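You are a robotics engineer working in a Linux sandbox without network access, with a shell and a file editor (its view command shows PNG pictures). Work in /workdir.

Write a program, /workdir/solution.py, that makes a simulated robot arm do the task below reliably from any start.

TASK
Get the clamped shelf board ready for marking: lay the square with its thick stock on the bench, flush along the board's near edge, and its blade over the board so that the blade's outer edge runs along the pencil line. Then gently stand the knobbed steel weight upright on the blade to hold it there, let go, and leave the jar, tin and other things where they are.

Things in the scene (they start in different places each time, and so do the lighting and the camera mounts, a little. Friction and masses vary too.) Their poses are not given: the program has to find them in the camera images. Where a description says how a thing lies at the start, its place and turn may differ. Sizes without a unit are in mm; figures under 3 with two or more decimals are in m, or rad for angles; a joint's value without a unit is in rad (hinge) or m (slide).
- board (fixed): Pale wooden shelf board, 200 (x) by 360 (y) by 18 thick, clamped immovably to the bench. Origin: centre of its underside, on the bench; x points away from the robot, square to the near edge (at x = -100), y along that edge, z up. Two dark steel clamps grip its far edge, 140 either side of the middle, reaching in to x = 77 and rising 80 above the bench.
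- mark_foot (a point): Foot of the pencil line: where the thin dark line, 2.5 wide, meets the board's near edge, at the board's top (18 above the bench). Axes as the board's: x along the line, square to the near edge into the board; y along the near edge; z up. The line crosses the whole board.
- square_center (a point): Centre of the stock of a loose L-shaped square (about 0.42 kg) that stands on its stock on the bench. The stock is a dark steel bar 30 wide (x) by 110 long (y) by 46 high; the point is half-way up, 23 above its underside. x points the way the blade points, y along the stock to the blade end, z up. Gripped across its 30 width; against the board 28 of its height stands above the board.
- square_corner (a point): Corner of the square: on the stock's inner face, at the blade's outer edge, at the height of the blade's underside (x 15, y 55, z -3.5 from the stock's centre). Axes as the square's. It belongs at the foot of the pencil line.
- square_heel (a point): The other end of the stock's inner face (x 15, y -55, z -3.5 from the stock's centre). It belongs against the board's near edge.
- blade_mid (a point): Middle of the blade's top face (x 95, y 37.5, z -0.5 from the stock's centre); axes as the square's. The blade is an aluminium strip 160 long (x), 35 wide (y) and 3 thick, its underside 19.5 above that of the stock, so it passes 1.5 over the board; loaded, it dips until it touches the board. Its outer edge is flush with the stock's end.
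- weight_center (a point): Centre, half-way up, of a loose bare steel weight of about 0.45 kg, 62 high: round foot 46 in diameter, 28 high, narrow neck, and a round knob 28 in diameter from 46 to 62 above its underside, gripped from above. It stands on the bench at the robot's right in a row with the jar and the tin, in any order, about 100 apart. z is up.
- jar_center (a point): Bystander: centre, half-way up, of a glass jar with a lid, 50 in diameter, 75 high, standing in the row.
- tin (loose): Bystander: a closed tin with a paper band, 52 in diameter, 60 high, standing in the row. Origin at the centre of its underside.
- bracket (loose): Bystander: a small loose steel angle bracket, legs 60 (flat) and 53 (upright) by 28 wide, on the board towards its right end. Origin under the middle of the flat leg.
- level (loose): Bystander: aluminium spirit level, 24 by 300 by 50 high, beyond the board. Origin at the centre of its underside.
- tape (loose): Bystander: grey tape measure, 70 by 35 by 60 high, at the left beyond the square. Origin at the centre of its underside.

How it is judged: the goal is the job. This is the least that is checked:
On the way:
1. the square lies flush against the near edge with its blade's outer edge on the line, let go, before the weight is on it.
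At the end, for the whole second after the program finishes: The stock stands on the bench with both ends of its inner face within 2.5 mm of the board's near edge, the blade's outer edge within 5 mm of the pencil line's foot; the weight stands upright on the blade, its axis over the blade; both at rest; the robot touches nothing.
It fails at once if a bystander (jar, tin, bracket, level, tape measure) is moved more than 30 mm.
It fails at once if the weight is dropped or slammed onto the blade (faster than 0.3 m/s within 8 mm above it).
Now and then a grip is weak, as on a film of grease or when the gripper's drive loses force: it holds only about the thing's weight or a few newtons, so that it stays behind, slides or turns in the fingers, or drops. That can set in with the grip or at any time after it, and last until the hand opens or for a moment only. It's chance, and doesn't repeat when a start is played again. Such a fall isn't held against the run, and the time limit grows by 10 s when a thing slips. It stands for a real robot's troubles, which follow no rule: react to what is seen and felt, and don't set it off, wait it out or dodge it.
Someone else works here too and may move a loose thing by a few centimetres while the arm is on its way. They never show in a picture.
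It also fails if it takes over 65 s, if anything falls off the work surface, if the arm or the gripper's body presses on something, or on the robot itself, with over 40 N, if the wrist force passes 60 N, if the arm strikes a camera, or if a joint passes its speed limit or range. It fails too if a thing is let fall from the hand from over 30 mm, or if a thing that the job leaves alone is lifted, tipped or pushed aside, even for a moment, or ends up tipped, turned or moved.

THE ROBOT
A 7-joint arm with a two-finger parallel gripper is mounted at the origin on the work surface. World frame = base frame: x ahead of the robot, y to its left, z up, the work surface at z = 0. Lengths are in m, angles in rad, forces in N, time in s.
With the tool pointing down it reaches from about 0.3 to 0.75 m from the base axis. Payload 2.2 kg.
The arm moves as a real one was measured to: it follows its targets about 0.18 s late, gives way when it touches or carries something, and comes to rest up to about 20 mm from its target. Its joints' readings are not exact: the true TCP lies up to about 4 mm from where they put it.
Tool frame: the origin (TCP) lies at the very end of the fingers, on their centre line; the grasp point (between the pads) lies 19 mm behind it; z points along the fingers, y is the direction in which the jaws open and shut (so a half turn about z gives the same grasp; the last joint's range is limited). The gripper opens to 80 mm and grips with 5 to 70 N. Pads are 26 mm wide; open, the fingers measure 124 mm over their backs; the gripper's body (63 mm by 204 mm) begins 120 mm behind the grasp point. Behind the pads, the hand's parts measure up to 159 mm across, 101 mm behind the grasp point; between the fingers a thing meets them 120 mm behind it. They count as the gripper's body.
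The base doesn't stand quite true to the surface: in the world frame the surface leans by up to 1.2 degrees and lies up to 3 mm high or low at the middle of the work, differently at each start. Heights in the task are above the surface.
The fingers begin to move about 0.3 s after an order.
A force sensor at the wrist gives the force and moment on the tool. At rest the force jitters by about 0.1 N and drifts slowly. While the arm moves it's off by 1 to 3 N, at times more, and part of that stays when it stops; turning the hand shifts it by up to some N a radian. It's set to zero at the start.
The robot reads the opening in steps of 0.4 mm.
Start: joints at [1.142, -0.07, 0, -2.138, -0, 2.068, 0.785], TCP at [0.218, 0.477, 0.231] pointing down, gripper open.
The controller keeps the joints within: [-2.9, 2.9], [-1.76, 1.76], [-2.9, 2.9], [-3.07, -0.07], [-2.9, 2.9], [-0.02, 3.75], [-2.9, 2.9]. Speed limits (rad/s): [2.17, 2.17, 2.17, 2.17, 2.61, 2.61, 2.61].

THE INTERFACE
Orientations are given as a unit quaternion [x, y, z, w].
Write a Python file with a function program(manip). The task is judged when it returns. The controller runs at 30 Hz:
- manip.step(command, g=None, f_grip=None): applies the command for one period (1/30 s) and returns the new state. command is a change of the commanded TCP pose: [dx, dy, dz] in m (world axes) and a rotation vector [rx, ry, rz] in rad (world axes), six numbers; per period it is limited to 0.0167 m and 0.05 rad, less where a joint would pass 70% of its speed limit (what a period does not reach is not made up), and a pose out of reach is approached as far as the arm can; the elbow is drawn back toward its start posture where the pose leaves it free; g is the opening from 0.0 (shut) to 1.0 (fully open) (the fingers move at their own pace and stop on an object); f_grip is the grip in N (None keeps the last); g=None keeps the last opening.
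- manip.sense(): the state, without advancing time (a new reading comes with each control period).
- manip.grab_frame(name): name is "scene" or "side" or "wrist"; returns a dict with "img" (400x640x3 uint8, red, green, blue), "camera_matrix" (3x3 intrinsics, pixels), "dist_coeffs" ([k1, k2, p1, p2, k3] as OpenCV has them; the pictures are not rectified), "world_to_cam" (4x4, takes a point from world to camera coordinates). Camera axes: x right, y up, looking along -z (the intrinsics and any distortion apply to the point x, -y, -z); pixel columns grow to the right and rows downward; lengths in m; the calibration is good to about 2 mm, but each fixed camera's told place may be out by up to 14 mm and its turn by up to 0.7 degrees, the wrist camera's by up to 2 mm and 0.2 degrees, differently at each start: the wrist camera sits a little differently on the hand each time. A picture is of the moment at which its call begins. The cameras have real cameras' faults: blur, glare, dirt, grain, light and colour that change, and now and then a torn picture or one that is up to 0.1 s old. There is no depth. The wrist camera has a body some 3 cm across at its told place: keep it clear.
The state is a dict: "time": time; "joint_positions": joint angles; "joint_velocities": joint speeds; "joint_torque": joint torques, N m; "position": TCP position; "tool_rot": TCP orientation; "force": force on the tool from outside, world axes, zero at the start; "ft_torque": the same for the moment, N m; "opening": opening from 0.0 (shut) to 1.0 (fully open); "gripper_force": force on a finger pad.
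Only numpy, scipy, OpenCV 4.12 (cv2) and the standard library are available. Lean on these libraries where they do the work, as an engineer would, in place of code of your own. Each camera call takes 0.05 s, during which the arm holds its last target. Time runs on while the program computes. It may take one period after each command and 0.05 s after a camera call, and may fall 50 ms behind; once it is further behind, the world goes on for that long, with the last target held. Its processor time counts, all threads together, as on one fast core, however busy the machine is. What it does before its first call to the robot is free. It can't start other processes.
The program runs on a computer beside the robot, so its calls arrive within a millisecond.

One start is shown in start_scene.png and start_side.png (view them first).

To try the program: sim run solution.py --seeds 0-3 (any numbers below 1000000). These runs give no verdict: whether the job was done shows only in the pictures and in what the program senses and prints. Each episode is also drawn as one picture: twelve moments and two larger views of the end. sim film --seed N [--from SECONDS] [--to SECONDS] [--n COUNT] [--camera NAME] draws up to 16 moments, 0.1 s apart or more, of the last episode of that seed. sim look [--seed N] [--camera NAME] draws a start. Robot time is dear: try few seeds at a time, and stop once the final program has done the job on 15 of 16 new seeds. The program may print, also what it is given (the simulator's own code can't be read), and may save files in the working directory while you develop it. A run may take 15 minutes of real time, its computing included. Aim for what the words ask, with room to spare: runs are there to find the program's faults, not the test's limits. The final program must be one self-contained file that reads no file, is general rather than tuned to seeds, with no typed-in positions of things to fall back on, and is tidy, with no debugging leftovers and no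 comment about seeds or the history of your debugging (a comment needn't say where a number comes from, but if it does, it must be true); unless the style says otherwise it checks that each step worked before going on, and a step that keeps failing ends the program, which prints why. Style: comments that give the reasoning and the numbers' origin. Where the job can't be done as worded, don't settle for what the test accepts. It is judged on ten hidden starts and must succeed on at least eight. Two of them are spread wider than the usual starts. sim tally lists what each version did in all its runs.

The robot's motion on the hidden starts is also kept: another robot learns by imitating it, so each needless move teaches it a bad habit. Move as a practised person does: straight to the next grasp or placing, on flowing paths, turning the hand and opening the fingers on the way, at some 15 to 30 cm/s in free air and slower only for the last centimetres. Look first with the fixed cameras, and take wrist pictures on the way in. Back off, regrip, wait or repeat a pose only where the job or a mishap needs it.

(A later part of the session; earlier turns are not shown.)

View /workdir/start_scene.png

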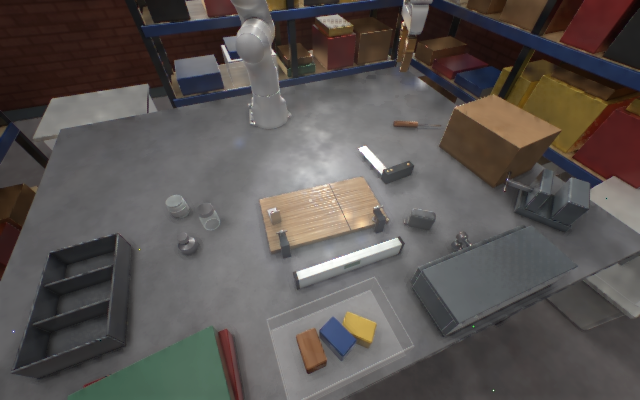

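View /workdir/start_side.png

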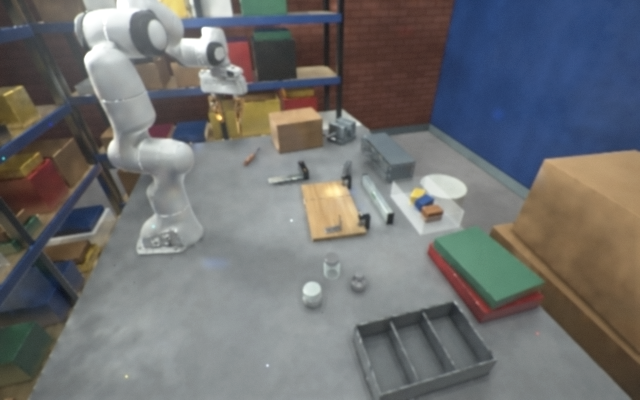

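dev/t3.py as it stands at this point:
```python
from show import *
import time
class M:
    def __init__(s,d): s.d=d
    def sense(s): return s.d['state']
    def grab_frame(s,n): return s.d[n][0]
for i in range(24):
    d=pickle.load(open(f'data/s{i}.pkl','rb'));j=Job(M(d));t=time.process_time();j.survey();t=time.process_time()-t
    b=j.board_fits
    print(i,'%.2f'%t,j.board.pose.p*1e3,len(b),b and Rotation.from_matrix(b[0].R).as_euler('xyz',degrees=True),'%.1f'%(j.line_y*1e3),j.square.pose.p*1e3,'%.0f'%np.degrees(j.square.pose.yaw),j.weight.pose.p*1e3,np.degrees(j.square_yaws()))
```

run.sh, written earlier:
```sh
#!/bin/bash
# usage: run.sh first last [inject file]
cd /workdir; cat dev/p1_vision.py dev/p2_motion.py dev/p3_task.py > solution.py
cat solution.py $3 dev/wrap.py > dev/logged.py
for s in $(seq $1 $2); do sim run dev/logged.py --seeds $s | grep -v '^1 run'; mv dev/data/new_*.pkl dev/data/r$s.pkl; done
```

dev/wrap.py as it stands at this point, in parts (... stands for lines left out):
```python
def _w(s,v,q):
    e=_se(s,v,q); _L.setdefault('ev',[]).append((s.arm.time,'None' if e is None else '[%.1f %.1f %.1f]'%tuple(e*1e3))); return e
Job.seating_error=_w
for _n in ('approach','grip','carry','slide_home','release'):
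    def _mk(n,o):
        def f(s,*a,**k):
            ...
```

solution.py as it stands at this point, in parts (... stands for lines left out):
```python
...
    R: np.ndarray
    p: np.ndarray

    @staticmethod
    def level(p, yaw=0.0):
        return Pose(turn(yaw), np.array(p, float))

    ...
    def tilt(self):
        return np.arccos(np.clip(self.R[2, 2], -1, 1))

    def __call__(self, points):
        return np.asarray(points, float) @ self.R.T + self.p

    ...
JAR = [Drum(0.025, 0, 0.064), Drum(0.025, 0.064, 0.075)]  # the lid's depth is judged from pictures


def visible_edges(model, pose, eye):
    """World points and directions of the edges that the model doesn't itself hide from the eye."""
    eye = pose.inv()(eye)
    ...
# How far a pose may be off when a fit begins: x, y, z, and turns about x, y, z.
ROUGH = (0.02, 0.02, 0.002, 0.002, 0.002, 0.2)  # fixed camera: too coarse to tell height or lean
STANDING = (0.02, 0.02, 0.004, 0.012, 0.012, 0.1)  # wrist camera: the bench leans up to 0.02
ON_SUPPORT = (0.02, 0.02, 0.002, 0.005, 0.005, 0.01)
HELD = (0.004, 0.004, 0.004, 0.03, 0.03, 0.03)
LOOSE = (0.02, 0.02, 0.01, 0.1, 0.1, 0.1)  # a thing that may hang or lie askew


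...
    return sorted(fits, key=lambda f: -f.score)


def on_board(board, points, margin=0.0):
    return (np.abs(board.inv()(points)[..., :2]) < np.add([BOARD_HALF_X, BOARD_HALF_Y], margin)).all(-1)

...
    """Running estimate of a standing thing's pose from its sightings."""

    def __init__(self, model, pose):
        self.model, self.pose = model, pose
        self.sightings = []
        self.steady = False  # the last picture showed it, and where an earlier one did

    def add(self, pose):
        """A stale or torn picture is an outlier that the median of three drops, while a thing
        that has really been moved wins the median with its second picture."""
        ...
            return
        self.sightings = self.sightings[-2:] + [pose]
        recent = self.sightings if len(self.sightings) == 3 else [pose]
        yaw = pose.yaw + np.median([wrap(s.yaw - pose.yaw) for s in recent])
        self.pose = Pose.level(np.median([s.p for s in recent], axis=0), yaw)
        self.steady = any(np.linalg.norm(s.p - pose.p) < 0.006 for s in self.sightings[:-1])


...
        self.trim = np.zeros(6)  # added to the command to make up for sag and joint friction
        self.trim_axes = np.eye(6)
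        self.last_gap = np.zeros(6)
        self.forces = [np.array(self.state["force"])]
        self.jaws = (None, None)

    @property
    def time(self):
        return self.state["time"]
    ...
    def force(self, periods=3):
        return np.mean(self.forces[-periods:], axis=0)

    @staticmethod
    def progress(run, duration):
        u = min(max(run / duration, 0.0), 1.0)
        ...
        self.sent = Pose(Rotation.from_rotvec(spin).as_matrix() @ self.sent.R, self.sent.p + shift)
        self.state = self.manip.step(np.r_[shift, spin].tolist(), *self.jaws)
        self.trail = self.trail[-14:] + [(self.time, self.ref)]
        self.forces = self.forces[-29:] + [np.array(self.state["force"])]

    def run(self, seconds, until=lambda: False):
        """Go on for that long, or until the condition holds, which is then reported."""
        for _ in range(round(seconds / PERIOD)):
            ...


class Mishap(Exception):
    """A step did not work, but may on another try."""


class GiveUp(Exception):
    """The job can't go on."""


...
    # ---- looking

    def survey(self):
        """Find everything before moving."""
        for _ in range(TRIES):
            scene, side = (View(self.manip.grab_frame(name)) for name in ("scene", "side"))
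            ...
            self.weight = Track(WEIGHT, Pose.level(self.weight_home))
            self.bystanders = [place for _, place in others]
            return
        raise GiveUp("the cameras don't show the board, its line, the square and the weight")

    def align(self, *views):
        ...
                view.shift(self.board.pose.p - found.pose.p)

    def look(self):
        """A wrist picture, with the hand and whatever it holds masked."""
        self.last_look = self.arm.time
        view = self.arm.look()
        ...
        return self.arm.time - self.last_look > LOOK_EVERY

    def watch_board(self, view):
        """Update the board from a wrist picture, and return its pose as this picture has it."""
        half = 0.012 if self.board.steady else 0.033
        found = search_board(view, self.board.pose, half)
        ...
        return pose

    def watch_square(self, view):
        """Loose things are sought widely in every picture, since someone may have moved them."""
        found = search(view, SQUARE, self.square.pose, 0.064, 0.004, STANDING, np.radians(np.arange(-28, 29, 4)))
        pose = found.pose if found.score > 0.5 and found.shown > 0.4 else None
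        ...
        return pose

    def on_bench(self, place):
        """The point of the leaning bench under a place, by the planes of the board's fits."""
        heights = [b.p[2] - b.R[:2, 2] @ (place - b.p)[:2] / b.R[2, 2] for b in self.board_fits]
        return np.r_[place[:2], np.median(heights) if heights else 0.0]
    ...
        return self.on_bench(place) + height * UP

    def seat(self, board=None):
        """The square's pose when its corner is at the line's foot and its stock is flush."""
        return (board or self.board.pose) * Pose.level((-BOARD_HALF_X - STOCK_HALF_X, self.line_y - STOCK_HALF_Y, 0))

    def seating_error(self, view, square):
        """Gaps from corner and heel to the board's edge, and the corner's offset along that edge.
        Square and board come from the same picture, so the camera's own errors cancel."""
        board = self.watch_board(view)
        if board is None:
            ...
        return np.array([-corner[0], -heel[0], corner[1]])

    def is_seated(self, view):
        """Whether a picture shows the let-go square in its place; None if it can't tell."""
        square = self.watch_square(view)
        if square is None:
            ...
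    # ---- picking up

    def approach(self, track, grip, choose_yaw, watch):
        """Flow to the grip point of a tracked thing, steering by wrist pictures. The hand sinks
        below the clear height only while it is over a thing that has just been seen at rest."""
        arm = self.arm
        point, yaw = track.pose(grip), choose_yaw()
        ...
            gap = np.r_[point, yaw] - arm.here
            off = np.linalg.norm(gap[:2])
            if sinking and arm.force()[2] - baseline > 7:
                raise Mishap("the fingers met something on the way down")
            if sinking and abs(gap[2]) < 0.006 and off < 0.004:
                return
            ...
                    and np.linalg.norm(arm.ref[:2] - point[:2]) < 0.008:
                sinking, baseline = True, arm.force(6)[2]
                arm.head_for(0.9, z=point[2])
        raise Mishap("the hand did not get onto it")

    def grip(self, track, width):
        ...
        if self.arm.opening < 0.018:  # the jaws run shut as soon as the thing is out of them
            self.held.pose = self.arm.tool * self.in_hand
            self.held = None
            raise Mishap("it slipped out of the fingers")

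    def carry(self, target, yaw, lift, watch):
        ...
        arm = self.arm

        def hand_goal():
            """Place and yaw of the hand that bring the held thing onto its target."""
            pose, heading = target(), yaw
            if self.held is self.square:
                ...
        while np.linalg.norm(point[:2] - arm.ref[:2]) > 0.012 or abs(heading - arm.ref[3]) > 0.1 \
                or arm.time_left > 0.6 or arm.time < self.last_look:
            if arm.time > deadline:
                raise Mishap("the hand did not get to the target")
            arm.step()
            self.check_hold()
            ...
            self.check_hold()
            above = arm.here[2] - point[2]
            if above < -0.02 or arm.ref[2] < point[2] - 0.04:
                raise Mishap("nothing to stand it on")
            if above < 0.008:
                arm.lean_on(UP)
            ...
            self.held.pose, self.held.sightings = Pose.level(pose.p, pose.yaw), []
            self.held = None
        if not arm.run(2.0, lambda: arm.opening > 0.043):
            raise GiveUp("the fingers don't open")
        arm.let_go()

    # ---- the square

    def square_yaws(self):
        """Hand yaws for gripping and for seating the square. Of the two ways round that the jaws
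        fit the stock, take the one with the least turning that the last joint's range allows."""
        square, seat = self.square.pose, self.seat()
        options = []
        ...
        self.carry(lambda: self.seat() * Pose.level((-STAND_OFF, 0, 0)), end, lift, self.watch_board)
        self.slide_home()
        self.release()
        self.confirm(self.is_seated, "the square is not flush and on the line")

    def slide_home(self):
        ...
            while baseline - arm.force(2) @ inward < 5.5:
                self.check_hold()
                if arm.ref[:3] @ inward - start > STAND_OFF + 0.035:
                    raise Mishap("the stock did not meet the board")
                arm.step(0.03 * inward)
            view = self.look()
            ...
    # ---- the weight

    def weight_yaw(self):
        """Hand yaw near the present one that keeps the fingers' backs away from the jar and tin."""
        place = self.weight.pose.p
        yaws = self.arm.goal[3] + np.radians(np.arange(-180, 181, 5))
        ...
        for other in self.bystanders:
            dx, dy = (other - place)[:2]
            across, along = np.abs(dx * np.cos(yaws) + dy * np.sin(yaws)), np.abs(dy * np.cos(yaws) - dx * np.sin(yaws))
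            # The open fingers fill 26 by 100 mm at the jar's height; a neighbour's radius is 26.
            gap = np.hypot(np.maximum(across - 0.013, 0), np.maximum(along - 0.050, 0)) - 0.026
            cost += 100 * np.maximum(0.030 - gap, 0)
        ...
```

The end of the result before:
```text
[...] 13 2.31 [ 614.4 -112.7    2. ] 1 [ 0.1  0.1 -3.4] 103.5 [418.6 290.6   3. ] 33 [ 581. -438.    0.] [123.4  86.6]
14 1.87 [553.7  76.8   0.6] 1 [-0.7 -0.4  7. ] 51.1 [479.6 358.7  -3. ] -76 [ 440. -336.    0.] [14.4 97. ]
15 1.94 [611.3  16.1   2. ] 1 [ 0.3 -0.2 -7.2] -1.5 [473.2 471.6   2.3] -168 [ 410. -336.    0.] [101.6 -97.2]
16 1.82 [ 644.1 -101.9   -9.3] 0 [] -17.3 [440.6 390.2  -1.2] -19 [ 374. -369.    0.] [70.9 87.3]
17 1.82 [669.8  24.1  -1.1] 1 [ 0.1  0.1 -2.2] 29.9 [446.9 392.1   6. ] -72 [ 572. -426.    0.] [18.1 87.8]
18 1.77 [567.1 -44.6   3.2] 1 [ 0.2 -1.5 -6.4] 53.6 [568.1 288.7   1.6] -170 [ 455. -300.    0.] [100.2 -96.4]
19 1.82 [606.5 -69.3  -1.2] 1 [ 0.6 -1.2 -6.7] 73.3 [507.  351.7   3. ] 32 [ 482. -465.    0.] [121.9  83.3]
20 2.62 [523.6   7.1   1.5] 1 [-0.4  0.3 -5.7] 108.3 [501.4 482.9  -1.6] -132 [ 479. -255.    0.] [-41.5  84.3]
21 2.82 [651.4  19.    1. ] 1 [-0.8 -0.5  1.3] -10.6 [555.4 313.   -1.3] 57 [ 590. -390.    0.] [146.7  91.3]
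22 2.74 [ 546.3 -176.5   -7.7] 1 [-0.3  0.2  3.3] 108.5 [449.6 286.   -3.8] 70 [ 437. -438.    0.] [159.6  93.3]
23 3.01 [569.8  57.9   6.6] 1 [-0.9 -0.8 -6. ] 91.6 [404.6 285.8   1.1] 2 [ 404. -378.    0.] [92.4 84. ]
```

```bash
cd /workdir/dev; python3 - <<'E'
s=open('p1_vision.py').read()
s=s.replace('''def on_board(''','''def find_fallen(view, model, starts, half, board, step):
    """Fits, best first, of a thing that has come down within `half` of where it fell. `starts`
    are the poses it might have there on the bench; over the board it lies that much higher."""
    fits = []
    for start in starts:
        for height in (0.0, BOARD_TOP):
            places, _ = grid(start.p + height * UP, half, half, step)
            places = places[on_board(board, places, 0.03) if height else ~on_board(board, places)]
            if len(places) == 0:
                continue
            spun = model is SQUARE or start.tilt > 0  # an upright weight looks alike at any turn
            turns = [turn(yaw) @ start.R for yaw in np.radians(np.arange(0, 360, 6) if spun else [0])]
            scores = scan(view, model, places, turns, step, 48)
            for _ in range(4):
                i, j = np.unravel_index(scores.argmax(), scores.shape)
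                fits.append(fit(view, model, Pose(turns[i], places[j]), ASKEW if model is SQUARE else ROUGH, 6.0))
                scores[:, np.linalg.norm(places - places[j], axis=1) < 0.012] = -1
    return sorted(fits, key=lambda f: -f.score * np.sqrt(f.shown))


def is_bystander(view, found):
    """Whether what was fitted as the weight is better explained as the tin or the jar."""
    guess = Pose.level(found.pose.p)
    return any(search(view, model, guess, 0.012, 0.002, ON_SUPPORT).score > found.score for model in (TIN, JAR))


def on_board(''')
s=s.replace("LOOSE = (0.02, 0.02, 0.01, 0.1, 0.1, 0.1)  # a thing that may hang or lie askew","ASKEW = (0.02, 0.02, 0.01, 0.1, 0.1, 0.1)  # fallen, perhaps across the board's edge")
s=s.replace("ON_SUPPORT = (0.02, 0.02, 0.002, 0.005, 0.005, 0.01)","ON_SUPPORT = (0.02, 0.02, 0.002, 0.005, 0.005, 0.05)  # wrist camera, height already known").replace("HELD = (0.004, 0.004, 0.004, 0.03, 0.03, 0.03)","HELD = (0.004, 0.004, 0.004, 0.03, 0.03, 0.03)  # in the fingers")
s=s.replace('''def visible_edges(''','''# The weight on its side, rolling on its foot's rim, with its axis along x.
LYING = Pose(np.array([[0.0, 0, 1], [0, 1, 0], [-1, 0, 0]]), np.array([0, 0, 0.023]))


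def visible_edges(''')
open('p1_vision.py','w').write(s)

s=open('p2_motion.py').read()
a=s.index('        yaw = pose.yaw + np.median');b=s.index('        self.steady = any')
s=s[:a]+'''        middle = np.median([s.p for s in recent], axis=0)
        self.pose = Pose(min(recent, key=lambda s: np.linalg.norm(s.p - middle)).R, middle)
'''+s[b:]
s=s.replace('''    def add(self, pose):''','''    def restart(self, pose):
        self.pose, self.sightings, self.steady = pose, [], False

    def add(self, pose):''').replace('''        self.model, self.pose = model, pose
        self.sightings = []
''','''        self.model, self.pose = model, pose
        self.sightings = []
''')
s=s.replace('''    @staticmethod
    def progress''','''    def stalled(self):
        """Whether the tool has stopped sinking: under 1 cm/s over the last three periods."""
        return self.heights[0] - self.heights[-1] < 0.001

    @staticmethod
    def progress''').replace('''        self.jaws = (None, None)''','''        self.heights = [self.tool.p[2]]
        self.jaws = (None, None)''').replace('''[np.array(self.state["force"])]

    def run''','''[np.array(self.state["force"])]
        self.heights = self.heights[-3:] + [self.state["position"][2]]

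    def run''')
open('p2_motion.py','w').write(s)
E
cat > p3_task.py <<'E'
# -------------------------------------------------------------------------------------- task

# Fingertips 27 mm above the stock's underside clear the 18 mm board and leave 19 mm on the pads.
# 3 mm toward the blade is about the square's balance point, and the pads still miss the blade.
SQUARE_GRIP = np.array([0.0, 0.003, 0.027])
WEIGHT_GRIP = np.array([0.0, 0.0, 0.040])  # pads over the whole knob, tips above the foot's cone
STOCK_WIDTH, KNOB_WIDTH = 0.030, 0.028
APPROACH_OPENING = 0.060  # 15 mm to spare on each side, yet slim beside the jar and the tin
GRIP_FORCE = 40.0  # some ten times either load
CLEAR_HEIGHT = 0.097  # what travels passes this high: over the clamps (80), jar (75), bracket (71)
STAND_OFF = 0.008  # the stock lands this far from the board, twice the arm's position error
SAG = 0.010  # the arm was measured to give about this much under either load
CREEP = 0.03  # speed toward a contact; a tenth of what counts as slamming
LOOK_EVERY = 0.3
TRIES = 4

# Least fit scores that are believed. In recorded wrist pictures the square scored about 0.5 to
# 0.8 and the weight 0.3 to 0.6, and what stood around them mostly under half of that.
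SQUARE_SCORE, WEIGHT_SCORE, BOARD_SCORE = 0.45, 0.28, 0.42


class Mishap(Exception):
    """A step did not work, but may on another try."""


class GiveUp(Exception):
    """The job can't go on."""


class Job:
    def __init__(self, manip):
        self.manip = manip
        self.arm = Arm(manip)
        self.board = self.square = self.weight = None  # Tracks, from the survey on
        self.board_fits = []
        self.line_y = 0.0  # the pencil line's place on the board
        self.row = []  # starting places of the weight, tin and jar, in the board's frame
        self.weight_sought = False
        self.seated = False
        self.doubts = 0  # pictures in a row that showed the square out of its place
        self.busy_with = None  # the Track of the thing being handled
        self.in_hand = None  # its pose in the tool frame, while it is gripped
        self.picked_from = None  # its pose, and the hand's yaw, when it was gripped
        self.last_look = -np.inf

    # ---- looking

    def survey(self):
        """Find everything before moving."""
        for _ in range(TRIES):
            scene, side = (View(self.manip.grab_frame(name)) for name in ("scene", "side"))
            wrist = self.look()
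            board = find_board(scene)
            self.line_y, darkness = find_line(scene, board.pose)
            if board.score < 0.25 or darkness < 0.03:
                continue
            # The fixed cameras' told places are out by up to 14 mm. Both are shifted to see the
            # board at one place on the bench, and the row is noted relative to the board, so
            # that it is put right when the wrist camera has seen where the board really is.
            self.board = Track(BOARD, Pose.level(board.pose.p * [1, 1, 0], board.pose.yaw))
            scene.shift(self.board.pose.p - board.pose.p)
            side.shift(self.board.pose.p - search_board(side, self.board.pose, 0.045).pose.p)
            row = find_round_things((scene, side), self.board.pose)
            self.row = [self.board.pose.inv()(place) for _, place in row]
            self.weight = Track(WEIGHT, Pose.level(row[0][1]))

            # The wrist camera settles which of the scene camera's candidates is the square.
            candidates = find_square(scene, np.array([0.42, 0.33, 0]), 0.24, self.board.pose)[:3]
            checks = [search(wrist, SQUARE, c.pose, 0.044, 0.004, STANDING, np.radians([-3, 0, 3]))
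                      for c in candidates]
            far, near = max(zip(candidates, checks), key=lambda x: x[0].score + x[1].score * x[1].shown)
            square = near if near.score > SQUARE_SCORE and near.shown > 0.6 else far
            self.square = Track(SQUARE, square.pose)
            if square.score > SQUARE_SCORE and row[0][0] > 0.18:
                return
        raise GiveUp("the cameras don't show the board, its line, the square and the weight")

    def look(self):
        """A wrist picture, with the hand and whatever it holds masked."""
        self.last_look = self.arm.time
        view = self.arm.look()
        if self.in_hand:  # follow the held thing, should it slide or turn in the fingers
            model, tool = self.busy_with.model, self.arm.tool
            held = tool * self.in_hand
            fits = [fit(view, model, Pose(held.R, held.p - slide * UP), HELD, 6.0) for slide in (0, 0.006, 0.012)]
            found = max(fits, key=lambda f: f.score + 0.05 * (f is fits[0]))
            if found.score > 0.35:
                self.in_hand = tool.inv() * found.pose
            view.cover_model(model, tool * self.in_hand, 2)
        return view

    def look_due(self):
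        return self.arm.time - self.last_look > LOOK_EVERY

    def watch_board(self, view):
        """Update the board from a wrist picture, and return its pose as this picture has it."""
        half = 0.015 if len(self.board_fits) > 2 else 0.042
        found = search_board(view, self.board.pose.upright(), half)
        pose = None
        if found.score > BOARD_SCORE and found.shown > 0.25:
            # Close up the board's ends are out of view, so its place lengthwise is set by the line.
            expected = found.pose.inv()(self.board.pose((0, self.line_y, 0)))[1]
            line_y, darkness = find_line(view, found.pose, expected, half + 0.012)
            if darkness > 0.08:
                pose = found.pose * Pose.level((0, line_y - self.line_y, 0))
                self.board_fits.append(pose)
        self.board.add(pose)
        return pose

    def watch_square(self, view):
        """Loose things are sought widely in every picture, since someone may have moved them."""
        guess = self.square.pose if self.square.pose.tilt > 0.05 else self.square.pose.upright()
        found = search(view, SQUARE, guess, 0.064, 0.004, STANDING, np.radians(np.arange(-28, 29, 4)))
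        pose = found.pose if found.score > SQUARE_SCORE and found.shown > 0.4 else None
        self.square.add(pose)
        return pose

    def watch_weight(self, view):
        for place in self.bystanders():
            view.cover_model(TIN, Pose.level(place), 1)
        # The weight is too small to tell its own distance well, so that comes from its support.
        place, lying = self.on_support(self.weight.pose.p), self.weight_is_lying()
        if lying:
            guess = Pose.level(place, self.weight_heading()) * LYING
            found = search(view, WEIGHT, guess, 0.04, 0.002, ON_SUPPORT, np.radians(np.arange(-16, 17, 8)))
        else:
            found = search(view, WEIGHT, Pose.level(place), 0.066, 0.002, ON_SUPPORT)
        seen = found.score > WEIGHT_SCORE and found.shown > 0.5 and (lying or not is_bystander(view, found))
        self.weight.add(found.pose if seen else None)
        return found.pose if seen else None

    def bystanders(self):
        return [self.on_bench(self.board.pose(place)) for place in self.row[1:]]

    def on_bench(self, place):
        """The point of the leaning bench under a place, by the planes of the board's fits."""
        heights = [b.p[2] - b.R[:2, 2] @ (place - b.p)[:2] / b.R[2, 2] for b in self.board_fits]
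        return np.r_[place[:2], np.median(heights) if heights else 0.0]

    def on_support(self, place):
        """The point of bench, board or blade that the weight would stand on at a place."""
        height = BOARD_TOP if on_board(self.board.pose, place) else 0.0
        x, y, _ = self.square.pose.inv()(place) - BLADE_MID
        if height and abs(x) < 0.08 and abs(y) < 0.0175:
            height = BLADE_MID[2] - 0.001  # loaded, the blade dips
        return self.on_bench(place) + height * UP

    def seat(self, board=None):
        """The square's pose when its corner is at the line's foot and its stock is flush."""
        offset = (-BOARD_HALF_X - STOCK_HALF_X, self.line_y - STOCK_HALF_Y, 0)
        return (board or self.board.pose) * Pose.level(offset)

    def seating_error(self, view, square):
        """Gaps from corner and heel to the board's edge, and the corner's offset along that edge.
        Square and board come from the same picture, so the camera's own errors cancel."""
        board = self.watch_board(view)
        if board is None:
            return None
        ends = np.array([(STOCK_HALF_X, y, BOARD_TOP) for y in (STOCK_HALF_Y, -STOCK_HALF_Y)])
        corner, heel = (self.seat(board).inv() * square)(ends) - ends
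        return np.array([-corner[0], -heel[0], corner[1]])

    def is_seated(self, view):
        """Whether a picture shows the let-go square in its place; None if it can't tell."""
        square = self.watch_square(view)
        if square is None:
            return None
        view.cover_model(SQUARE, square, 2)
        error = self.seating_error(view, square)
        if error is None:
            return None
        # A little inside the task's 2.5 and 5 mm. A gap far below zero means it is up on the board.
        seated = bool(-0.004 < error[:2].min() and error[:2].max() < 0.0022 and abs(error[2]) < 0.004)
        self.doubts = 0 if seated else self.doubts + 1
        if self.doubts >= 3:  # one bad picture is not believed
            self.seated, self.doubts = False, 0
            raise Mishap("the square is not flush and on the line")
        return seated

    def is_done(self, view):
        weight = self.watch_weight(view)
        if weight is None:
            return None
        view.cover_model(WEIGHT, weight)
        seated = self.is_seated(view)
        x, y, _ = self.square.pose.inv()(weight.p) - BLADE_MID
        return seated and abs(x) < 0.06 and abs(y) < 0.012  # the blade's half sizes: 80 and 17.5

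    def confirm(self, check, complaint):
        """Draw the hand up, and check the result on the way."""
        arm = self.arm
        arm.head_for(0.55, z=max(self.on_bench(arm.here[:3])[2] + CLEAR_HEIGHT, arm.here[2] + 0.06))
        for _ in range(6):
            arm.run(0.2)
            if check(self.look()):
                return
        raise Mishap(complaint)

    # ---- picking up

    def approach(self, track, grip, choose_yaw, watch):
        """Flow to the grip point of a tracked thing, steering by wrist pictures. The hand sinks
        below the clear height only while it is over a thing that has just been seen at rest."""
        arm = self.arm
        self.busy_with = track
        point, yaw = track.pose(grip), choose_yaw()
        hover = self.on_bench(point)[2] + CLEAR_HEIGHT
        travel, rise = arm.travel_time(point, yaw), hover - arm.here[2]
        sinking = track.steady and np.linalg.norm(point[:2] - arm.here[:2]) < 0.008 and abs(yaw - arm.here[3]) < 0.15
        if sinking:  # a regrip on the spot
            arm.head_for(0.8, xy=point, yaw=yaw, z=point[2])
        elif rise > 0.01:
            arm.head_for(max((hover - arm.goal[2]) / 0.15, 0.3), z=hover)
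            arm.head_for(travel, xy=point, yaw=yaw, delay=0.55 * rise / 0.15)
        else:
            travel = max(travel, -rise / SPEED)
            arm.head_for(travel, xy=point, yaw=yaw)
            arm.head_for(travel + 0.2, z=hover)
        arm.set_jaws(APPROACH_OPENING, GRIP_FORCE)
        deadline, unloaded = arm.time + 1.3 * arm.time_left + 3.0, arm.force(6)[2]
        while arm.time < deadline:
            arm.step()
            gap = np.r_[point, yaw] - arm.here
            off = np.linalg.norm(gap[:2])
            if sinking and arm.force()[2] - unloaded > 7:  # twice the sensor's error in motion
                raise Mishap("the fingers met something on the way down")
            if sinking and abs(gap[2]) < 0.006 and off < 0.004:
                return
            if self.look_due() and off < 0.25 and not (sinking and gap[2] > -0.012):
                latest = watch(self.look())
                point, yaw = track.pose(grip), choose_yaw()
                if sinking and latest and np.linalg.norm(latest(grip)[:2] - arm.goal[:2]) > 0.012:
                    sinking = False  # it has been moved: back above it, and wait for a second look
                    arm.stop_sinking()
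                    arm.head_for(0.5, z=max(arm.goal[2], hover - 0.015))
                    deadline += 2.0
                    continue
                span = max(arm.travel_time(point, yaw), 0 if sinking else arm.time_left - 0.2)
                arm.head_for(span, xy=point, yaw=yaw, z=point[2] if sinking else None)
            elif not sinking and track.steady and off < 0.030 and abs(gap[3]) < 0.25 \
                    and np.linalg.norm(arm.ref[:2] - point[:2]) < 0.008:
                sinking, unloaded = True, arm.force(6)[2]
                arm.head_for(0.9, z=point[2])
        raise Mishap("the hand did not get onto it")

    def close_on(self, width, force):
        arm = self.arm
        arm.set_jaws(0.0, force)
        arm.run(1.3, lambda: arm.state["gripper_force"] > 0.7 * force and arm.opening < width + 0.004)
        felt = arm.state["gripper_force"]
        # The soft pads make the opening read up to 4 mm under the thing's width.
        if felt < 0.5 * force or not width - 0.008 < arm.opening < width + 0.004:
            raise Mishap(f"no firm grip ({arm.opening * 1000:.0f} mm, {felt:.0f} N)")

    def grip(self, width):
        self.close_on(width, GRIP_FORCE)
        self.picked_from = (self.busy_with.pose, self.arm.goal[3])
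        self.in_hand = self.arm.tool.inv() * self.busy_with.pose
        self.arm.take_load(SAG)

    # ---- carrying and setting down

    def check_hold(self):
        if self.arm.opening < 0.018:  # the jaws run shut as soon as the thing is out of them
            self.note_released()
            self.arm.take_load(-SAG)
            raise Mishap("it slipped out of the fingers")

    def note_released(self):
        pose = self.arm.tool * self.in_hand
        place = self.on_support(pose.p) if self.busy_with is self.weight else self.on_bench(pose.p)
        self.busy_with.restart(Pose.level(place, pose.yaw))
        self.in_hand = None

    def carry(self, target, yaw, lift, watch=lambda view: None):
        """Take the held thing in one arc, `lift` above the bench, and stand it on its target."""
        arm = self.arm

        def hand_goal():
            """Place and yaw of the hand that bring the held thing onto its target."""
            pose, heading = target(), yaw
            if self.busy_with is self.square:
                heading += wrap(pose.yaw - Pose(turn(yaw) @ DOWNWARD @ self.in_hand.R, pose.p).yaw)
            return pose.p - turn(heading) @ DOWNWARD @ self.in_hand.p, heading

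        point, heading = hand_goal()
        start, depth = arm.here, self.in_hand.p[2]
        top = max(self.on_bench(point)[2] + depth + lift, self.picked_from[0].p[2] + depth + min(lift, 0.01))
        rise = max((top - start[2]) / 0.12, 0.4)
        arm.head_for(rise, z=top)
        arm.head_for(arm.travel_time(point, heading), xy=point, yaw=heading, delay=0.7 * rise)
        deadline = arm.time + 1.3 * arm.time_left + 3.0
        self.last_look = arm.time + 0.7 * rise - LOOK_EVERY  # first look as the lift turns into travel
        lifting = lift > 0.03
        while np.linalg.norm(point[:2] - arm.ref[:2]) > 0.012 or abs(heading - arm.ref[3]) > 0.1 \
                or arm.time_left > 0.6:
            if arm.time > deadline:
                raise Mishap("the hand did not get to the target")
            arm.step()
            self.check_hold()
            near = np.linalg.norm(point[:2] - arm.here[:2]) < 0.2
            if self.look_due() and (lifting or near):
                view = self.look()
                if lifting and (self.in_hand.p[2] - depth > 0.008 or (arm.tool * self.in_hand).tilt > 0.2):
                    raise Mishap("it is sliding in the fingers")
                lifting = False
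                if near:
                    watch(view)
                    point, heading = hand_goal()
                    arm.head_for(max(arm.travel_time(point, heading), arm.time_left - 0.1), xy=point, yaw=heading)

        def steer():
            watch(self.look())
            point, heading = hand_goal()
            arm.head_for(0.4, xy=point, yaw=heading)

        self.lower(point[2], arm.force(12)[2], steer)

    def lower(self, height, carried, steer=None):
        """Sink briskly toward the expected height, blending into a creep 8 mm short of it, until
        the tool stops and the support has taken most of the load (over 4 N) off the wrist."""
        arm = self.arm
        span = max((arm.goal[2] - height) / 0.08, 0.5)
        arm.head_for(span, z=min(arm.goal[2], height + 0.008 + CREEP * span))
        while arm.force(2)[2] - carried < (3.6 if arm.stalled() else 10.0):
            self.check_hold()
            above = arm.here[2] - height
            if arm.ref[2] < height - 0.045:
                raise Mishap("nothing to stand it on")
            if above < 0.008:
                arm.lean_on(UP)
            arm.step(-CREEP * UP)
            if steer and self.look_due() and above > 0.025:
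                steer()
        arm.lean_on(UP)
        arm.stop_sinking()
        arm.head_for(0.15, z=arm.ref[2] + 0.003)  # take back part of what the lag has stored up

    def release(self):
        arm = self.arm
        arm.set_jaws(APPROACH_OPENING, GRIP_FORCE)
        if self.in_hand:
            self.note_released()
        if not arm.run(2.0, lambda: arm.opening > 0.043):
            raise GiveUp("the fingers don't open")
        arm.let_go()

    # ---- the square

    def square_yaws(self):
        """Hand yaws for gripping and for seating the square. Of the two ways round that the jaws
        fit the stock, take the one with the least turning that the last joint's range allows."""
        square, seat = self.square.pose, self.seat()
        options = []
        for quarter in (np.pi / 2, -np.pi / 2):
            end = seat.yaw + quarter
            for laps in (-1, 0, 1):
                start = square.yaw + quarter + 2 * np.pi * laps
                room = min(wrist_room(square.p, start) - 0.12, wrist_room(seat.p, end) - 0.03)
                # With the camera over the blade's end of the stock it sees the line best.
                cost = abs(start - self.arm.here[3]) + abs(end - start) + (quarter < 0) * 0.8
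                options.append((cost + 50 * max(-room, 0), start, end))
        return min(options)[1:]

    def place_square(self):
        start, end = self.square_yaws()
        quarter = start - self.square.pose.yaw
        self.approach(self.square, SQUARE_GRIP, lambda: start + wrap(self.square.pose.yaw + quarter - start),
                      self.watch_square)
        self.grip(STOCK_WIDTH)
        for _ in range(2):
            # From afar the blade, 19.5 mm up, has to swing over the clamps and the tape measure.
            away = self.seat().inv() * self.arm.tool * self.in_hand
            close = np.linalg.norm(away.p) < 0.03 and abs(away.yaw) < 0.2 and away.p[2] < 0.006
            self.carry(lambda: self.seat() * Pose.level((-STAND_OFF, 0, 0)), end,
                       0.010 if close else CLEAR_HEIGHT - 0.0195, self.watch_board)
            if self.slide_home():
                break
            self.arm.let_go()
        self.release()
        self.confirm(self.is_seated, "the seated square can't be seen")
        self.seated = True

    def slide_home(self):
        """Slide the stock against the board by feel, and say whether it then looks right."""
        arm = self.arm
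        inward = self.seat().R[:, 0]
        arm.lean_on(UP, inward)
        free, start = arm.force() @ inward, arm.ref[:3] @ inward
        while free - arm.force(2) @ inward < 5.5:  # more than the stock's friction on the bench
            self.check_hold()
            if arm.ref[:3] @ inward - start > STAND_OFF + 0.035:
                self.release()
                raise Mishap("the stock did not meet the board")
            arm.step(CREEP * inward)
        view = self.look()
        error = self.seating_error(view, arm.tool * self.in_hand)
        if error is not None:
            self.board.restart(self.board_fits[-1])  # taken close up and at rest, so the best yet
        # Ease off the push while the fingers get ready to open, so the arm doesn't spring forward.
        arm.head_for(0.3, xy=arm.goal[:3] - 0.005 * inward)
        return error is None or (error[:2].max() < 0.002 and abs(error[2]) < 0.003)

    # ---- the weight

    def weight_is_lying(self):
        return self.weight.pose.tilt > 1.0

    def weight_heading(self):
        """Direction from a lying weight's foot to its knob."""
        return np.arctan2(*self.weight.pose.R[1::-1, 2])

    def weight_yaw(self):
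        """Hand yaw near the present one that keeps the fingers' backs away from the jar and tin."""
        place, now = self.weight.pose.p, self.arm.goal[3]
        if self.weight_is_lying():  # the jaws must close across its axis
            yaws = self.weight_heading() + np.pi * np.arange(-2, 3)
        else:
            yaws = now + np.radians(np.arange(-180, 181, 5))
        cost = np.abs(yaws - now)
        for other in self.bystanders():
            offset = np.abs([(other - place) @ turn(yaw) for yaw in yaws])[:, :2]
            # The open fingers fill 26 by 100 mm at the jar's height; a neighbour's radius is 26.
            gap = np.linalg.norm(np.maximum(offset - [0.013, 0.050], 0), axis=1) - 0.026
            cost += 100 * np.maximum(0.030 - gap, 0)
        cost += [100 * (min(wrist_room(p, yaw) for p in (place, self.seat().p)) < 0.15) for yaw in yaws]
        return yaws[cost.argmin()]

    def pick_weight(self):
        if not self.weight_sought:
            self.weight.restart(Pose.level(self.on_bench(self.board.pose(self.row[0]))))
            self.weight_sought = True
        if self.weight_is_lying():
            self.right_weight()
        self.approach(self.weight, WEIGHT_GRIP, self.weight_yaw, self.watch_weight)
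        self.grip(KNOB_WIDTH)

    def place_weight(self):
        self.pick_weight()
        self.carry(lambda: Pose.level(self.on_support(self.square.pose(BLADE_MID))), self.arm.goal[3],
                   CLEAR_HEIGHT, self.is_seated)
        self.release()
        self.confirm(self.is_done, "the weight is not standing on the blade")

    def clear_weight(self):
        """If the weight is where the square has to go, take it back to its place in the row."""
        if self.weight_sought and np.linalg.norm(self.weight.pose.p - self.seat()(BLADE_MID)) < 0.15:
            self.pick_weight()
            self.carry(lambda: Pose.level(self.on_bench(self.board.pose(self.row[0]))), self.arm.goal[3], CLEAR_HEIGHT)
            self.release()

    def right_weight(self):
        """Stand up a fallen weight: pinched lightly by the knob and lifted, it swings foot down."""
        arm = self.arm
        pinch = np.array([0.012, 0.0, 0.055])  # the knob's middle, tips 12 mm below the axis
        self.approach(self.weight, pinch, self.weight_yaw, self.watch_weight)
        self.close_on(KNOB_WIDTH, 6.0)
        foot = self.on_support(self.weight.pose((0, 0, 0.023)))
        self.in_hand = Pose(DOWNWARD, np.array([0, 0, 0.043]))
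        arm.head_for(1.2, xy=foot, z=foot[2] + 0.043 + 0.015 + SAG)
        arm.run(1.7)
        self.lower(foot[2] + 0.043, arm.force(9)[2])
        self.release()
        self.confirm(self.watch_weight, "the weight is still on its side")

    # ---- after a mishap

    def recover(self):
        """Free the hand, and find again the thing it was busy with."""
        arm, track = self.arm, self.busy_with
        arm.brake()
        if self.in_hand:
            pose, yaw = self.picked_from
            far = np.linalg.norm(pose.p[:2] - arm.here[:2]) > 0.04
            self.carry(lambda: pose, yaw, CLEAR_HEIGHT if far else 0.0)
        self.release()
        watch = self.watch_square if track is self.square else self.watch_weight
        for _ in range(2):  # mostly it is still right under the hand
            arm.run(0.1)
            watch(self.look())
        if not track.steady:
            self.find_again(track)

    def find_again(self, track):
        """Step back to where the wrist camera has the place in open view, and search widely."""
        arm = self.arm
        place = self.on_bench(track.pose.p)
        for height, half in ((0.15, 0.10), (0.26, 0.20)):
            arm.head_for(0.8, z=place[2] + height)
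            arm.head_for(0.8, xy=place - turn(arm.goal[3]) @ [0.6 * half, 0, 0], delay=0.35)
            arm.run(1.4)
            view = self.look()
            if track is self.square:
                fits = find_fallen(view, SQUARE, [Pose.level(place)], half, self.board.pose, 0.04 * half + 0.001)
                fits = [f for f in fits if f.score > SQUARE_SCORE and f.shown > 0.5]
            else:
                starts = [Pose.level(place), Pose.level(place) * LYING]
                fits = find_fallen(view, WEIGHT, starts, half, self.board.pose, 0.003)
                fits = [f for f in fits if f.score > 1.2 * WEIGHT_SCORE and f.shown > 0.6 and not is_bystander(view, f)]
            if fits:
                track.restart(fits[0].pose)
                # If it is where the tin or the jar was thought to be, the survey mixed them up.
                for i, other in enumerate(self.bystanders(), 1):
                    if track is self.weight and np.linalg.norm(other - track.pose.p) < 0.025:
                        self.row[0], self.row[i] = self.row[i], self.row[0]
                return
        raise GiveUp(f"the {'square' if track is self.square else 'weight'} can't be found")

    def run(self):
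        self.survey()
        for attempt in range(TRIES + 1):
            try:
                if attempt:
                    self.recover()
                if not self.seated:
                    self.clear_weight()
                    self.place_square()
                self.place_weight()
                return
            except Mishap as mishap:
                print(f"{self.arm.time:.1f} s: {mishap}")
        raise GiveUp(f"{TRIES + 1} tries have failed")


def program(manip):
    job = Job(manip)
    try:
        job.run()
        print("Done: the square is on the line and the weight stands on its blade.")
    except GiveUp as reason:
        print(f"Stopped: {reason}.")
        job.arm.brake()
    job.arm.run(job.arm.time_left + LAG)
E
python3 - <<'E'
s=open('p1_vision.py').read()
s=s.replace('''    def __call__(''','''    def upright(self):
        return Pose.level(self.p, self.yaw)

    def __call__(''')
open('p1_vision.py','w').write(s)
s=open('wrap.py').read()
s=s.replace("'release')","'release','recover','find_again','right_weight')")
open('wrap.py','w').write(s)
E
cat p1_vision.py p2_motion.py p3_task.py > ../solution.py; export OMP_NUM_THREADS=1; python3 t3.py; ./run.sh 0 0; ./run.sh 6 11
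```

```text
0 1.64 [511.    9.5   0. ] 0 [] 99.5 [411.9 340.3   7.9] -15 [ 452. -453.    0.] [75.3 81.8]
1 1.15 [553.8 -53.4  -0. ] 0 [] 34.3 [554.9 389.1  -0.3] -154 [ 473. -312.    0.] [-63.7  98.1]
2 1.50 [565.5  67.2  -0. ] 0 [] 74.8 [424.7 467.1   4.4] -64 [ 530. -435.    0.] [25.8 83.2]
3 1.70 [638.8 -24.5  -0. ] 0 [] 35.7 [522.6 292.1  -1. ] 116 [ 482. -258.    0.] [ 25.6 -88. ]
4 1.56 [626.5 -63.4   0. ] 0 [] 29.7 [482.8 352.6   1.3] -164 [ 584. -330.    0.] [105.7 -93.1]
5 1.14 [591.6 -19.1   0. ] 0 [] 29.5 [467.1 391.1   2.9] -81 [ 629. -270.    0.] [ 9.2 82.9]
6 1.15 [588.9 -53.9   0. ] 0 [] 62.6 [542.8 392.9   1.5] -59 [ 512. -471.    0.] [31.2 88.6]
7 1.18 [569.8 -24.1   0. ] 0 [] 93.4 [491.8 479.2   5.7] -123 [ 638. -315.    0.] [-33.3  85.4]
8 1.05 [600.2  29.2  -0. ] 0 [] 31.7 [427.2 311.9  -1.7] 4 [ 491. -345.    0.] [94.4 94.7]
9 0.79 [591.   48.1  -0. ] 0 [] 100.2 [563.5 366.9  -3.5] 83 [ 509. -270.    0.] [173.5  94.7]
10 0.90 [559.4  30.9   0. ] 0 [] -2.5 [483.7 350.5   2.1] 76 [ 509. -309.    0.] [165.7  83.9]
11 0.97 [558.   15.5  -0. ] 0 [] 101.1 [421.5 372.6  -2.9] -138 [ 506. -273.    0.] [-48.   81.9]
12 0.92 [628.4 -88.1  -0. ] 0 [] 10.4 [490.4 287.6  -2.4] -11 [ 536. -405.    0.] [79.2 84.2]
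13 0.93 [ 591.1 -109.6   -0. ] 0 [] 103.5 [418.6 290.6   3. ] 33 [ 557. -435.    0.] [123.4  85.6]
14 0.94 [541.7  84.1   0. ] 0 [] 51.1 [479.7 358.7  -3.1] -76 [ 425. -327.    0.] [14.4 96.7]
15 0.94 [600.5  15.5  -0. ] 0 [] -1.5 [473.2 471.6   2.2] -168 [ 401. -339.    0.] [101.6 -97.7]
16 0.94 [ 644.1 -101.9   -0. ] 0 [] -17.3 [440.6 390.2  -1.1] -19 [ 371. -369.    0.] [70.9 87.3]
17 0.95 [661.6  34.4   0. ] 0 [] 29.9 [446.9 392.1   6. ] -72 [ 563. -414.    0.] [18.1 88.4]
18 0.88 [559.8 -33.9  -0. ] 0 [] 53.6 [568.2 288.6   1.6] -170 [ 449. -285.    0.] [100.2 -97.1]
19 0.84 [583.4 -60.8   0. ] 0 [] 73.3 [507.  351.7   3. ] 32 [ 461. -453.    0.] [121.9  83.3]
20 0.92 [506.9   7.7   0. ] 0 [] 108.3 [501.4 482.9  -1.6] -132 [ 464. -255.    0.] [-41.5  82.9]
21 0.95 [641.7  19.7   0. ] 0 [] -10.6 [555.4 313.   -1.4] 57 [ 584. -384.    0.] [146.7  90.1]
22 1.01 [ 510.6 -156.8   -0. ] 0 [] 108.5 [449.6 286.1  -3.7] 70 [ 395. -417.    0.] [159.6  92.5]
23 0.89 [552.1  62.7  -0. ] 0 [] 91.6 [404.6 285.9   1.1] 2 [ 389. -375.    0.] [92.4 83.2]
seed 0: ran (20.84 s, 0.57 s of it while the program computed)
  peaks (forces smoothed over 0.04 s; joint_speed as a share of its limit): {'wrist_N': 11.35, 'joint_speed': 0.3}
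  printed:
    Done: the square is on the line and the weight stands on its blade.
    approach@0.1 grip@3.1 carry@3.8 slide_home@6.9 [-2.0 -3.3 -1.8]@7.9 release@7.9 [0.0 -0.3 -2.1]@8.6 approach@8.6 grip@12.5 carry@13.2 None@15.5 [-0.9 -0.4 -1.9]@15.8 [-0.7 -0.3 -1.6]@16.2 [-0.6 -0.7 -1.8]@16.5 [-0.6 -1.0 -1.7]@16.8 [-0.7 -1.2 -2.0]@17.1 release@18.1 [-0.5 -1.9 -2.5]@18.9
seed 0 drawn, picture: /workdir/pics/film_32_0.png
seed 6: ran (21.35 s, 0.52 s of it while the program computed)
  peaks (forces smoothed over 0.04 s; joint_speed as a share of its limit): {'wrist_N': 10.41, 'joint_speed': 0.48}
  printed:
    Done: the square is on the line and the weight stands on its blade.
    approach@0.1 grip@3.4 carry@4.1 slide_home@8.3 [-0.7 -0.9 0.4]@9.2 release@9.2 [-0.6 -0.9 0.2]@9.9 approach@9.9 grip@13.4 carry@14.2 None@16.1 [-0.2 -0.1 0.3]@16.4 [0.2 0.4 -0.3]@16.8 [0.1 -0.1 -1.0]@17.1 [0.1 -0.5 -1.1]@17.4 [0.4 -0.6 -1.3]@17.7 release@18.6 [0.7 -0.7 -1.4]@19.4
seed 6 drawn, picture: /workdir/pics/film_33_6.png
seed 7: ran (21.42 s, 0.23 s of it while the program computed)
  peaks (forces smoothed over 0.04 s; joint_speed as a share of its limit): {'wrist_N': 13.77, 'joint_speed': 0.7}
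  printed:
    Done: the square is on the line and the weight stands on its blade.
    approach@0.1 grip@3.4 carry@4.1 slide_home@8.7 [-0.2 -0.4 -1.6]@9.3 release@9.3 [0.2 0.0 -1.9]@10.1 approach@10.1 grip@13.7 carry@14.4 [1.0 -1.1 -5.5]@16.2 [0.4 0.8 -1.7]@16.5 [0.6 0.7 -1.7]@16.8 [0.3 0.4 -2.0]@17.1 [0.4 0.3 -1.8]@17.4 [0.3 0.4 -1.7]@17.8 release@18.7 [0.5 0.5 -1.6]@19.4
seed 7 drawn, picture: /workdir/pics/film_34_7.png
seed 8: ran (20.46 s, 0.53 s of it while the program computed)
  peaks (forces smoothed over 0.04 s; joint_speed as a share of its limit): {'wrist_N': 12.05, 'joint_speed': 0.44}; upsets: ['square was moved 16 mm at 1.7 s']
  printed:
    Done: the square is on the line and the weight stands on its blade.
    approach@0.1 grip@3.7 carry@4.4 slide_home@8.3 [-1.0 -1.3 -1.0]@8.9 release@8.9 [-0.5 -0.5 -1.4]@9.7 approach@9.7 grip@12.7 carry@13.4 [-1.0 -0.8 -1.2]@15.2 [-0.8 -0.2 -1.1]@15.5 [-0.3 -0.5 -1.9]@15.8 [-0.8 -1.3 -2.3]@16.1 [-0.6 -1.4 -2.4]@16.4 [-0.6 -0.9 -2.2]@16.8 release@17.7 [-0.1 -0.2 -1.8]@18.5
seed 8 drawn, picture: /workdir/pics/film_35_8.png
seed 9: ran (21.28 s, 0.45 s of it while the program computed)
  peaks (forces smoothed over 0.04 s; joint_speed as a share of its limit): {'wrist_N': 10.27, 'joint_speed': 0.67}; upsets: ['square was moved 22 mm at 2.2 s']
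  printed:
    Done: the square is on the line and the weight stands on its blade.
    approach@0.1 grip@4.3 carry@5.0 slide_home@8.8 [-0.3 -0.4 -0.5]@9.6 release@9.6 [-0.3 -0.3 -0.5]@10.4 approach@10.4 grip@13.5 carry@14.2 [-3.0 -1.2 1.3]@16.0 [-0.1 0.1 -0.3]@16.3 [-0.2 -0.1 -0.6]@16.6 [-0.1 -0.2 -1.0]@16.9 [-0.1 -0.4 -1.2]@17.2 [-0.1 -0.3 -0.9]@17.6 release@18.5 [-0.2 -0.9 -1.2]@19.3
seed 9 drawn, picture: /workdir/pics/film_36_9.png
seed 10: ran (19.98 s, 0.37 s of it while the program computed)
  peaks (forces smoothed over 0.04 s; joint_speed as a share of its limit): {'wrist_N': 9.32, 'joint_speed': 0.66}
  printed:
    Done: the square is on the line and the weight stands on its blade.
    approach@0.1 grip@3.6 carry@4.3 slide_home@8.4 [-0.2 -0.6 -2.0]@8.9 release@8.9 [-0.6 -0.8 -1.8]@9.7 approach@9.7 grip@12.6 carry@13.3 None@14.8 [-0.4 0.1 -1.2]@15.1 [0.0 -0.1 -1.8]@15.4 [-0.2 -0.7 -2.7]@15.8 [-0.3 -0.9 -2.8]@16.1 [-0.1 -0.7 -2.6]@16.4 release@17.2 [0.2 -0.6 -2.2]@18.0
seed 10 drawn, picture: /workdir/pics/film_37_10.png
seed 11: ran (21.7 s, 0.3 s of it while the program computed)
  peaks (forces smoothed over 0.04 s; joint_speed as a share of its limit): {'wrist_N': 12.33, 'joint_speed': 0.63}
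  printed:
    Done: the square is on the line and the weight stands on its blade.
    approach@0.1 grip@3.9 carry@4.6 slide_home@9.5 [-0.7 -0.6 -3.0]@10.2 release@10.2 [-0.2 -0.1 -2.8]@10.9 approach@10.9 grip@14.0 carry@14.8 None@16.4 [-0.0 0.1 -2.8]@16.7 [0.3 -0.3 -3.3]@17.1 [-0.0 0.4 -2.1]@17.4 [0.1 0.1 -2.2]@17.7 [0.2 0.6 -1.4]@18.0 release@18.9 [0.6 -1.2 -2.7]@19.7
seed 11 drawn, picture: /workdir/pics/film_38_11.png
```

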